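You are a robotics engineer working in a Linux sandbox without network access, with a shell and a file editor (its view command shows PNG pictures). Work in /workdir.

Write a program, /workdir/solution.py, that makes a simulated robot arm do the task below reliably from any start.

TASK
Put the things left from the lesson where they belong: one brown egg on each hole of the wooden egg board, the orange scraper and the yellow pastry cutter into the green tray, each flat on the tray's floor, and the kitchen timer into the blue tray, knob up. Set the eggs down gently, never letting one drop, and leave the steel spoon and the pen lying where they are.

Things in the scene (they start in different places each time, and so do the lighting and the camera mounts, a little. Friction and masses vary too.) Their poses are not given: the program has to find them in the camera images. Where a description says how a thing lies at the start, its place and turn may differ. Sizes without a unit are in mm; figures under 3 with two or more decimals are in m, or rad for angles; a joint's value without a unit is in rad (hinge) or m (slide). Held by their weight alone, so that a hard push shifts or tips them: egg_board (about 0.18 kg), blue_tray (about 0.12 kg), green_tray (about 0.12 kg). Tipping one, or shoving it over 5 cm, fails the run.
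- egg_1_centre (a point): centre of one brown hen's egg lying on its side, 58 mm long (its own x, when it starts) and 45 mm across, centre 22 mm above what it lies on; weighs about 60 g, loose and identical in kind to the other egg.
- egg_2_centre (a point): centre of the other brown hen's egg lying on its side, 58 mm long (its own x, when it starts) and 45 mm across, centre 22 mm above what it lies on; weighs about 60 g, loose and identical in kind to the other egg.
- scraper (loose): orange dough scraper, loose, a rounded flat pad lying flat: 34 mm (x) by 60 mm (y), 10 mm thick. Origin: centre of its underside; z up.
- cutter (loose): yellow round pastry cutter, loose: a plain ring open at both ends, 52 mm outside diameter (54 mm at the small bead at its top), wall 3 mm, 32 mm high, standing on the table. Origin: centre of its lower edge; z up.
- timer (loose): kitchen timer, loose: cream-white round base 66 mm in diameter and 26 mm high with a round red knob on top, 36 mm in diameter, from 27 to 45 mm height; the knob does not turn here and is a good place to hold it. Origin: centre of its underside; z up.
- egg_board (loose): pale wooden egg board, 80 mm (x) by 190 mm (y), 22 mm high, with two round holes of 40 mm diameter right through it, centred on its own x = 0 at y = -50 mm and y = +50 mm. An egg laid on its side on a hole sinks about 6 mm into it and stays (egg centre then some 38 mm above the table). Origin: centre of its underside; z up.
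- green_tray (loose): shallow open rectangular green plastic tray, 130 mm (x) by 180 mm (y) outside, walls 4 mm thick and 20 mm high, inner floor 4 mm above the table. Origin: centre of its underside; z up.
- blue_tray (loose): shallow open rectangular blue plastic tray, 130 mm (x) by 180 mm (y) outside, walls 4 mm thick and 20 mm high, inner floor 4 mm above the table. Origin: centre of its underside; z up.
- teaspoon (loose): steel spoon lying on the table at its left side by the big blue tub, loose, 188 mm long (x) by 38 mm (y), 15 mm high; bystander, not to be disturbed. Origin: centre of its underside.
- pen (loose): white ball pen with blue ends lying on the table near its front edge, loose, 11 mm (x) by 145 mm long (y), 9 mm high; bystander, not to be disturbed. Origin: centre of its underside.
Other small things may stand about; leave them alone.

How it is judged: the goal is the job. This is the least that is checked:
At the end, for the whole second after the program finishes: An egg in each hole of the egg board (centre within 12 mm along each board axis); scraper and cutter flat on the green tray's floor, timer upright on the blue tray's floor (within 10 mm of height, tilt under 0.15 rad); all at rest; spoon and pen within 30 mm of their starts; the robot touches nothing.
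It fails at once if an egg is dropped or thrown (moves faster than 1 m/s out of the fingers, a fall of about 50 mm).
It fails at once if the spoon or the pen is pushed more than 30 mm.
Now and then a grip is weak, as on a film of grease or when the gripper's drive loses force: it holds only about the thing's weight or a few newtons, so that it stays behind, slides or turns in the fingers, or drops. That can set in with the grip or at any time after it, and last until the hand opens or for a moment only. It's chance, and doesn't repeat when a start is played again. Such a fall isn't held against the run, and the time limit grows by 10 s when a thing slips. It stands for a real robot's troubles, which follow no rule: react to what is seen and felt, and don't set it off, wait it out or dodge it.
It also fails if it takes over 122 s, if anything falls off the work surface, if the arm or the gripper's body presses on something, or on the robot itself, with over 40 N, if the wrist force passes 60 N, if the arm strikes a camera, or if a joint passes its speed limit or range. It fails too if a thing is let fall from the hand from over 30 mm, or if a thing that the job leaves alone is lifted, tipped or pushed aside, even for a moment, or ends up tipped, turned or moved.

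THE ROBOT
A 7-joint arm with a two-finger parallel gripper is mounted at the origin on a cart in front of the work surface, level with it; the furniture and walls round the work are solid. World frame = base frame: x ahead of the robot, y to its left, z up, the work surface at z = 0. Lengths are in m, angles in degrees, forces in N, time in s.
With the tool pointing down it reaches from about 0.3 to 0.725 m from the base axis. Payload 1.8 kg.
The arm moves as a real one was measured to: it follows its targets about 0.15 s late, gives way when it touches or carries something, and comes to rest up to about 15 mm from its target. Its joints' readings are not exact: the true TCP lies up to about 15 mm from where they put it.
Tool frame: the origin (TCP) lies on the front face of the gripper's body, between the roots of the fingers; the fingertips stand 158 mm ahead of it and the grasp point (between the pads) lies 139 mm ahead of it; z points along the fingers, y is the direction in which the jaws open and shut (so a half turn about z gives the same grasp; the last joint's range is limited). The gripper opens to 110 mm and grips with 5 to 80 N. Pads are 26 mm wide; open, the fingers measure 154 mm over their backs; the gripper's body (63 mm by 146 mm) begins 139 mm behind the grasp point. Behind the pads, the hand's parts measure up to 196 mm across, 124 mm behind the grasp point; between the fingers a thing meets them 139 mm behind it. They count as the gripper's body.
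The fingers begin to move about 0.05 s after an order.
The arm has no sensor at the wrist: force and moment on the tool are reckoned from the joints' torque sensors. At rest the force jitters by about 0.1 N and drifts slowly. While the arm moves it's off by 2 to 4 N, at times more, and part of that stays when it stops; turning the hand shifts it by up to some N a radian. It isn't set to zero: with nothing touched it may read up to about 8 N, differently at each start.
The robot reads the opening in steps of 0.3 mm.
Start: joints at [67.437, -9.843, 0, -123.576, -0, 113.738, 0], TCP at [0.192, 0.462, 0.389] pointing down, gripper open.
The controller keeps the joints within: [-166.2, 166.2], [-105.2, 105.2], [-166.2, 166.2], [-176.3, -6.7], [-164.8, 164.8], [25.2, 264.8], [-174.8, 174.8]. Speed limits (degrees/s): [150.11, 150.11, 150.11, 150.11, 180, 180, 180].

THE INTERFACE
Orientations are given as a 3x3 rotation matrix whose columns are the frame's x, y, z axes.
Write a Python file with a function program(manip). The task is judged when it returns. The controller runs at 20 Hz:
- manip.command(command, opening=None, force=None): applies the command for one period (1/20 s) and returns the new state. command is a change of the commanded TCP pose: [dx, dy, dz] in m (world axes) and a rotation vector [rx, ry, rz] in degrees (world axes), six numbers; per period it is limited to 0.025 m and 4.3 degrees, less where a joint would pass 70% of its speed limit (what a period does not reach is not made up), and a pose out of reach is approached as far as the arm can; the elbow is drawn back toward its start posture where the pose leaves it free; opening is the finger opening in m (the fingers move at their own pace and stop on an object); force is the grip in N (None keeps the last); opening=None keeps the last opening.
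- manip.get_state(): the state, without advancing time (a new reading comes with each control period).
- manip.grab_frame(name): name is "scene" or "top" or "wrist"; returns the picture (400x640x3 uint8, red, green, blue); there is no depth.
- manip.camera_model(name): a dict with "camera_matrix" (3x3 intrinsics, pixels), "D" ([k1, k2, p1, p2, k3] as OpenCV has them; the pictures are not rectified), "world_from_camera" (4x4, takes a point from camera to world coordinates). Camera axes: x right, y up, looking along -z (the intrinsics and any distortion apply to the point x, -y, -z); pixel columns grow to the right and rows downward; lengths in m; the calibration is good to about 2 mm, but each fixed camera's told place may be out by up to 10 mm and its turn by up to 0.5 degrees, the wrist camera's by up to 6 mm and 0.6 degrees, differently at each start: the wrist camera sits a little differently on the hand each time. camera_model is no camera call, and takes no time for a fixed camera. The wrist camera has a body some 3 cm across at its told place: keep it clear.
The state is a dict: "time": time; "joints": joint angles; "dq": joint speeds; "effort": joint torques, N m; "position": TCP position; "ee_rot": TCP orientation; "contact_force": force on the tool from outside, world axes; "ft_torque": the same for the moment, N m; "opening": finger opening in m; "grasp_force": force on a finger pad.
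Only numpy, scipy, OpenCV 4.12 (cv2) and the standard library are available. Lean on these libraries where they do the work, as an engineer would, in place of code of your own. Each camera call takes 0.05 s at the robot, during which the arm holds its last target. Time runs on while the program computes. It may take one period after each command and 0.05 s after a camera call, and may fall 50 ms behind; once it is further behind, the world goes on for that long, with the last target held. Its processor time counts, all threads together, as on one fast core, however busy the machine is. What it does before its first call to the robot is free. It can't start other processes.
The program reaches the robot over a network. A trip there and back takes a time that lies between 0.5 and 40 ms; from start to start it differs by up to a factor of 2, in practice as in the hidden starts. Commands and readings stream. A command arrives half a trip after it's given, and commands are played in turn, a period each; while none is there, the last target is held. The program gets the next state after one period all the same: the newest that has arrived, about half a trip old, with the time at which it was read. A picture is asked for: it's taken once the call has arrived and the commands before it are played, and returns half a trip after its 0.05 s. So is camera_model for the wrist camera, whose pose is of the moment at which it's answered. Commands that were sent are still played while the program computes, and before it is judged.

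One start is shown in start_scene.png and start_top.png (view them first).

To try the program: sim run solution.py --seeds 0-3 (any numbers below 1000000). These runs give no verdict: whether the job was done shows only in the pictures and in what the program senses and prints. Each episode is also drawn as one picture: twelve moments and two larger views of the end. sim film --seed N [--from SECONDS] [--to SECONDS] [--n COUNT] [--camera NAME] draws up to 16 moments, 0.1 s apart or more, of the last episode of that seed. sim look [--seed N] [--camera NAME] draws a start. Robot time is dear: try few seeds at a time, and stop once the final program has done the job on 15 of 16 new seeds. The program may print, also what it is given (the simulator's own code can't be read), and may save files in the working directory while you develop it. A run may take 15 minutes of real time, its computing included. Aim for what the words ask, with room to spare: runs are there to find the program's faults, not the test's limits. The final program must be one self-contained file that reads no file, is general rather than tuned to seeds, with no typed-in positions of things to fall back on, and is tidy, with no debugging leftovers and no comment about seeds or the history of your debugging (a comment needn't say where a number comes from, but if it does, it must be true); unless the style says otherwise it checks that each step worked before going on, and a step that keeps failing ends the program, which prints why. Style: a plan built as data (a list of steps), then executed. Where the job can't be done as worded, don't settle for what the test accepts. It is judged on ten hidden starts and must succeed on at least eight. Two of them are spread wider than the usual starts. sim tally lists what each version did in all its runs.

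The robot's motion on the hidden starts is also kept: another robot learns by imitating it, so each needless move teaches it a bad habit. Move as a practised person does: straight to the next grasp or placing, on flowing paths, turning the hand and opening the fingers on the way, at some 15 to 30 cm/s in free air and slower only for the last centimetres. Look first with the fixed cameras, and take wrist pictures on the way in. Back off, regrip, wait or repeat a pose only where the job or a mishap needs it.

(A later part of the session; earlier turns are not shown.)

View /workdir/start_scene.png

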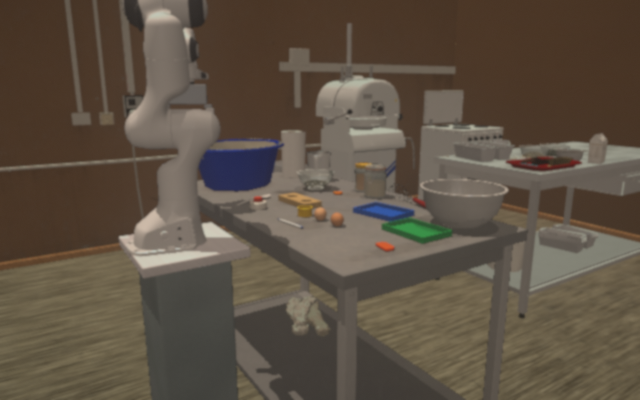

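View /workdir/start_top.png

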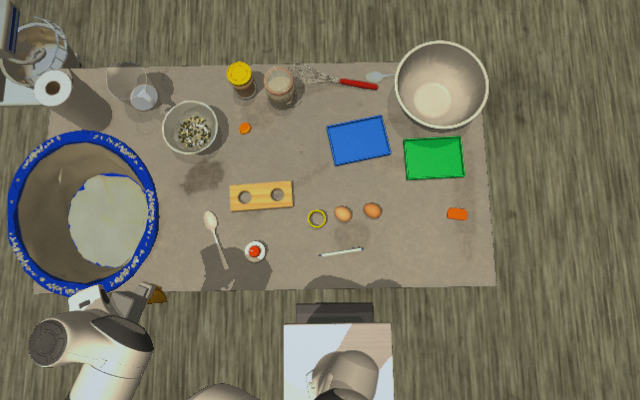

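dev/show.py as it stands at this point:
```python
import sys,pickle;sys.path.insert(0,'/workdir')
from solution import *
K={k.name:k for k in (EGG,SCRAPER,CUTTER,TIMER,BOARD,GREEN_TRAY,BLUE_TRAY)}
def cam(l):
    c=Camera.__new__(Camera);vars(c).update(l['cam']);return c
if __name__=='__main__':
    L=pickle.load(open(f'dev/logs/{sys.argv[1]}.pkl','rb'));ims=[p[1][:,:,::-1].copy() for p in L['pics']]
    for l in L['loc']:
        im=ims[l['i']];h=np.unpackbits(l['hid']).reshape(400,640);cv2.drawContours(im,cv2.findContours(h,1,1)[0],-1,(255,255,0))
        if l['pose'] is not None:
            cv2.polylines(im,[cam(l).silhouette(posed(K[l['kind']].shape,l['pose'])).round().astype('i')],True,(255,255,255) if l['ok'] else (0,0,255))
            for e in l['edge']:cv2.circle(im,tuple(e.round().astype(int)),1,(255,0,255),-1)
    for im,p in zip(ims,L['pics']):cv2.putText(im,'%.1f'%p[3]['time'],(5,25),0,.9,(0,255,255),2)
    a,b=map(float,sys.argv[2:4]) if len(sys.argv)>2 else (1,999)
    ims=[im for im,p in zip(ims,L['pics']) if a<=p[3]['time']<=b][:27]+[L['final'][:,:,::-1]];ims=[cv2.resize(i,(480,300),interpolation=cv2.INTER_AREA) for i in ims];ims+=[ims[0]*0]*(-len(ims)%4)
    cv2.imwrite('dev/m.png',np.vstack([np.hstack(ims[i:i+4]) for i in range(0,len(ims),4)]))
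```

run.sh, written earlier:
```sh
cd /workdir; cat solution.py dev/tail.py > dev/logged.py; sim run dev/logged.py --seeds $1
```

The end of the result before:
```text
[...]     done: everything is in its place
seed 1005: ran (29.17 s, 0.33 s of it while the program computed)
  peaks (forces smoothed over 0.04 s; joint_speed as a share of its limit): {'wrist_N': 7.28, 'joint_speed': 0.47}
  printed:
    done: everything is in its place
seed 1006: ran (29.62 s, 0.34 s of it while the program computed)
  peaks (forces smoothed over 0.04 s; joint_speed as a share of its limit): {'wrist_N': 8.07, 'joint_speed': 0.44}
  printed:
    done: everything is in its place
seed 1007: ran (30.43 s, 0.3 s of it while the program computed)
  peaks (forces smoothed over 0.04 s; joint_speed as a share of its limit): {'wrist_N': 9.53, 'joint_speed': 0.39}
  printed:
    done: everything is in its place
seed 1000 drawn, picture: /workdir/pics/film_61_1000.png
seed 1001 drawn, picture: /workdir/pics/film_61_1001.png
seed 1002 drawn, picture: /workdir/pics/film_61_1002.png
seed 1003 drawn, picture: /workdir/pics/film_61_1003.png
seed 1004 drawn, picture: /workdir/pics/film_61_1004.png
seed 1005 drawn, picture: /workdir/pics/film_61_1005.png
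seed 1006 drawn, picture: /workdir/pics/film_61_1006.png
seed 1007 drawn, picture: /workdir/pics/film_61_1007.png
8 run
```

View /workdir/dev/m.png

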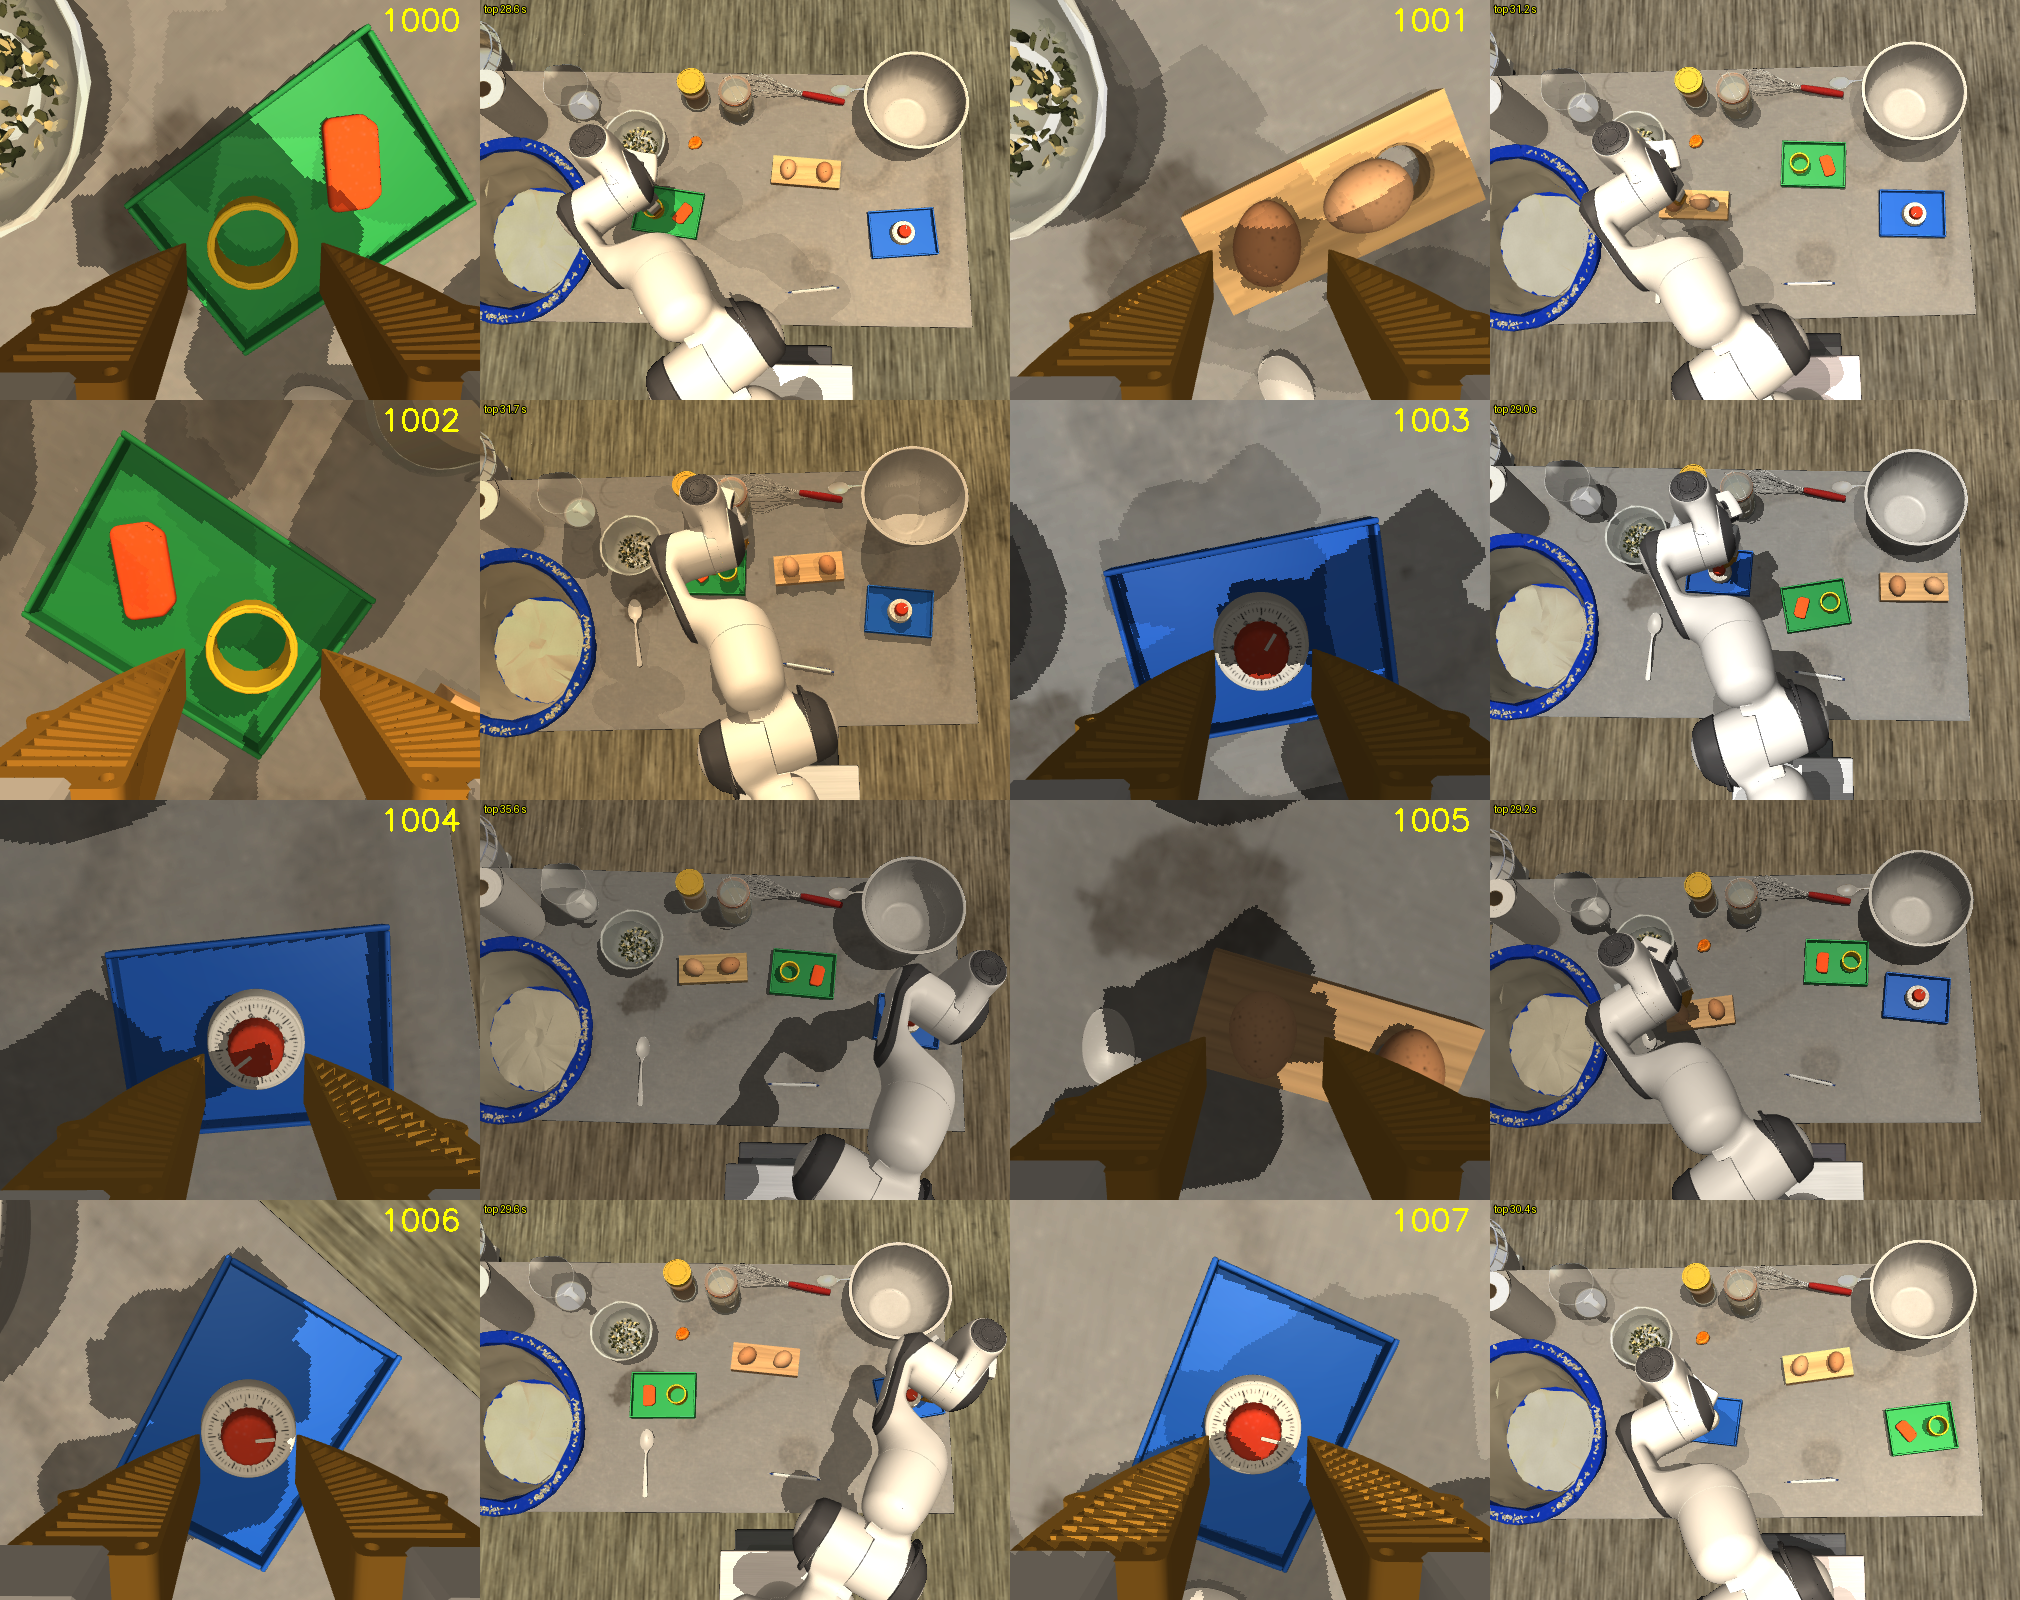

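```bash
cd /workdir; bash dev/run.sh 1001 | tee dev/o.txt; t=$(grep -oP "log \K\w+" dev/o.txt); cat dev/logs/$t.txt; python3 dev/show.py $t
```

View /workdir/dev/m.png

```text
seed 1001: ran (36.76 s, 0.36 s of it while the program computed)
  peaks (forces smoothed over 0.04 s; joint_speed as a share of its limit): {'wrist_N': 9.28, 'joint_speed': 0.43}
  printed:
    place egg: it slipped out of the fingers
    place scraper: it slipped out of the fingers
    done: everything is in its place
    log 9b96
seed 1001 drawn, picture: /workdir/pics/film_62_1001.png
1 run
0.44 pick egg 90 0.071
1.91    loc egg [481.4 266.9  -7.9  91.2] [ 9.5  4.2 -7.9  1. ] 1.00 0.72 
2.33    loc egg [478.9 269.5  -1.8  95.5] [-1.2  0.4 -1.   5.3] 1.00 1.00 
3.48   gripped [478.9 270.2  11.8  95.5] inhand [ -0.5   0.  -13.1  -0. ] w 39.6 f 14.0
3.48 place egg 83 0.05899999999999999
4.95    search egg wrist [(array([488.5, 269.8,  -1.6, -83. ]), np.float64(1.0))]
5.17    search egg wrist [(array([488.4, 269.8,  -1.5, -82.6]), np.float64(1.0))]
5.23 pick egg 97 0.06499999999999999
5.55    loc egg [488.6 269.7  -1.5 -83.4] [ 0.2 -0.2 -0.  -0.9] 1.00 1.00 
5.67    loc egg [488.5 269.9  -1.5 -83.3] [ 0.1  0.1  0.  -0.8] 1.00 1.00 
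6.62   gripped [489.3 270.3  11.2  97.2] inhand [ -0.3   0.  -12.7  -0. ] w 38.7 f 14.0
6.62 place egg 83 0.05899999999999999
7.29    loc egg [521.4 254.9  64.3  94.1] [0.4 2.7 1.7 3.9] 0.70 0.33 
7.29    loc egg board [582.9 279.5  -0.4  -4.4] [ 2.   0.5  0.9 -0.1] 1.00 0.72 
7.66    loc egg [572.9 234.1  45.3  85.2] [ 0.8 -0.5  0.1  2.5] 0.65 0.17 REJECT
7.66    loc egg board [583.3 316.9   4.1  -4.6] [ 0.3 37.5  5.1 -0.3] 1.00 0.78 
8.56   ease [578.5 265.7  33.1  82.5] ref [579.1 264.6  31.   82.5] [ 0.   0.3  0.2  0.1 -0.1 15.1]
8.97 pick cutter 83 0.079
10.30    loc cutter [488.7   9.9   1.1 -77.3] [ -1.1 -18.5  -0.5   3.2] 1.00 1.00 
10.72    loc cutter [488.7  10.6   1.8 -81. ] [ 0.   0.4  0.2 -0.6] 0.98 1.00 
11.62   gripped [490.5  10.6  12.3  82.2] inhand [ -0.3   0.  -10.7  -0. ] w 48.9 f 15.0
11.62 place cutter 83 0.067
12.58    loc cutter [617.3  -4.4  52.7  83.8] [ 0.2  0.7 -0.7  1.6] 0.95 0.67 
12.58    loc green tray [685.2 -61.2   3.2  -3.9] [-2.  -8.8  1.8 -0.2] 0.97 0.56 
13.01    loc cutter [683.7 -21.6  35.   83.2] [ 0.1  0.3 -0.1  1.1] 1.00 0.61 
13.01    loc green tray [684.2 -61.3   1.1  -3.9] [-1.4  0.7 -0.4 -0.3] 1.00 0.39 
13.61   ease [684.8 -20.9  17.3  82.5] ref [686.9 -22.   13.2  82.5] [ 0.6  0.8  0.5  0.2  0.4 10.7]
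13.97    loc cutter [685.6 -20.5   7.1  84.4] [-1.3  0.8  1.7  1.9] 0.99 0.89 
13.97 pick scraper 79 0.06
15.84    loc scraper [ 357.1 -294.9   -2.6   79.2] [ -2.6 -10.3  -3.7   0.1] 1.00 0.56 
16.26    loc scraper [ 357.8 -292.2    1.5   79.1] [ 0.1  1.2  0.5 -0. ] 1.00 1.00 
17.11   gripped [ 358.3 -292.1    4.6   78.9] inhand [-0.2  0.  -3.3 -0. ] w 30.0 f 20.0
17.11 place scraper 15 0.047999999999999994
18.03    search scraper wrist [(array([ 361.1, -295.3,    1.2,   78.9]), np.float64(1.0))]
18.25    search scraper wrist [(array([ 361.1, -295.2,    1.3,   78.8]), np.float64(1.0))]
18.25 pick scraper 79 0.06
18.57    loc scraper [ 361.4 -294.9    1.3   78.9] [0.2 0.4 0.  0. ] 1.00 1.00 
18.69    loc scraper [ 361.5 -294.1    1.3   78.9] [ 0.4  1.1 -0.   0.1] 1.00 1.00 
19.49   gripped [ 362.4 -294.9    5.7   78.7] inhand [ 0.6  0.  -4.4 -0. ] w 29.7 f 20.0
19.49 place scraper 15 0.047999999999999994
21.21    loc scraper [ 636.9 -126.5   71.3   22.7] [0.5 0.4 0.2 0.3] 1.00 0.56 
21.21    loc green tray [684.2 -63.    0.1  -4. ] [-0.  -1.8 -1.3 -0.4] 1.00 0.83 
21.57    loc scraper [ 678.5 -102.8   37.5   15.4] [0.2 0.1 0.8 0.7] 1.00 0.56 
21.57    loc green tray [684.1 -61.7   1.2  -4.1] [-0.2  1.4 -0.1 -0.4] 0.96 0.72 
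22.12   ease [678.8 -99.9  11.1  14.9] ref [ 679.9 -101.9    8.4   15. ] [-0.6 -0.3 -0.2 -0.2 -0.1  7. ]
22.49    loc scraper [681.2 -99.7   7.3  15.3] [-0.1  1.9  2.   0.3] 1.00 1.00 
22.49 pick timer -23 0.061999999999999986
23.87    loc timer [ 388.1 -166.6   -4.4   -8.8] [-5.7  1.  -5.7  0.1] 1.00 0.83 
24.28    loc timer [ 393.3 -166.5    0.7  -12.6] [ 2.3  0.  -0.5 -3.7] 1.00 1.00 
25.08   gripped [ 395.1 -168.6   30.2  -23. ] inhand [ -2.4   0.  -29.1  -0. ] w 29.4 f 25.0
25.08 place timer -30 0.04999999999999999
26.15    loc timer [ 492.9 -282.9   50.3  -28.9] [-0.1 -0.  -0.  -0.5] 1.00 0.56 
26.15    loc blue tray [ 532.  -331.1    3.    -3.2] [-2.1 -0.7  2.  -0.5] 1.00 0.89 
26.52    loc timer [ 528.9 -326.4   35.1  -31. ] [-0.1 -0.  -0.  -0.7] 1.00 0.56 
26.52    loc blue tray [ 531.3 -330.8    1.8   -3.3] [-0.4  0.4  0.7 -0.5] 1.00 0.72 
27.12   ease [ 532.  -331.    35.1  -30.2] ref [ 533.4 -332.1   31.8  -30. ] [-1.2 -0.9 -0.7 -1.1 -0.8 12. ]
27.54    loc timer [ 530.2 -330.1    6.3  -27.3] [-1.   0.7  1.   2.7] 1.00 1.00 
27.54 pick egg -31 0.071
28.31    loc egg [ 396.6 -368.7   -1.5  -31.1] [-3.4 -0.3 -2.8 -0.4] 1.00 0.61 
28.73    loc egg [ 398.7 -368.9    2.1  -28.4] [ 0.9 -0.1  0.8  2.3] 1.00 1.00 
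29.77   gripped [ 400.3 -370.4   14.   -28.5] inhand [ -2.3   0.  -12.6  -0. ] w 39.3 f 14.0
29.77 place egg -30 0.05899999999999999
32.95    loc egg [572.5 315.5  87.6 -30.6] [-0.  -0.2 -0.  -1.1] 1.00 0.33 
32.95    loc egg board [579.5 281.5   0.2  -4.7] [ -3.9 -35.2  -1.8  -0.4] 1.00 0.72 
33.32    loc egg [584.1 346.7  49.8 -30.1] [ 0.1  0.1  0.  -0. ] 1.00 0.33 
33.32    loc egg board [579.8 280.    4.2  -4.8] [-0.1 -1.5  2.3 -0.4] 0.99 0.61 
34.12   ease [584.7 328.2  29.7 -30.3] ref [585.1 328.4  24.9 -30. ] [0.3 1.2 1.3 1.4 1.5 4.9]
35.38 end
```

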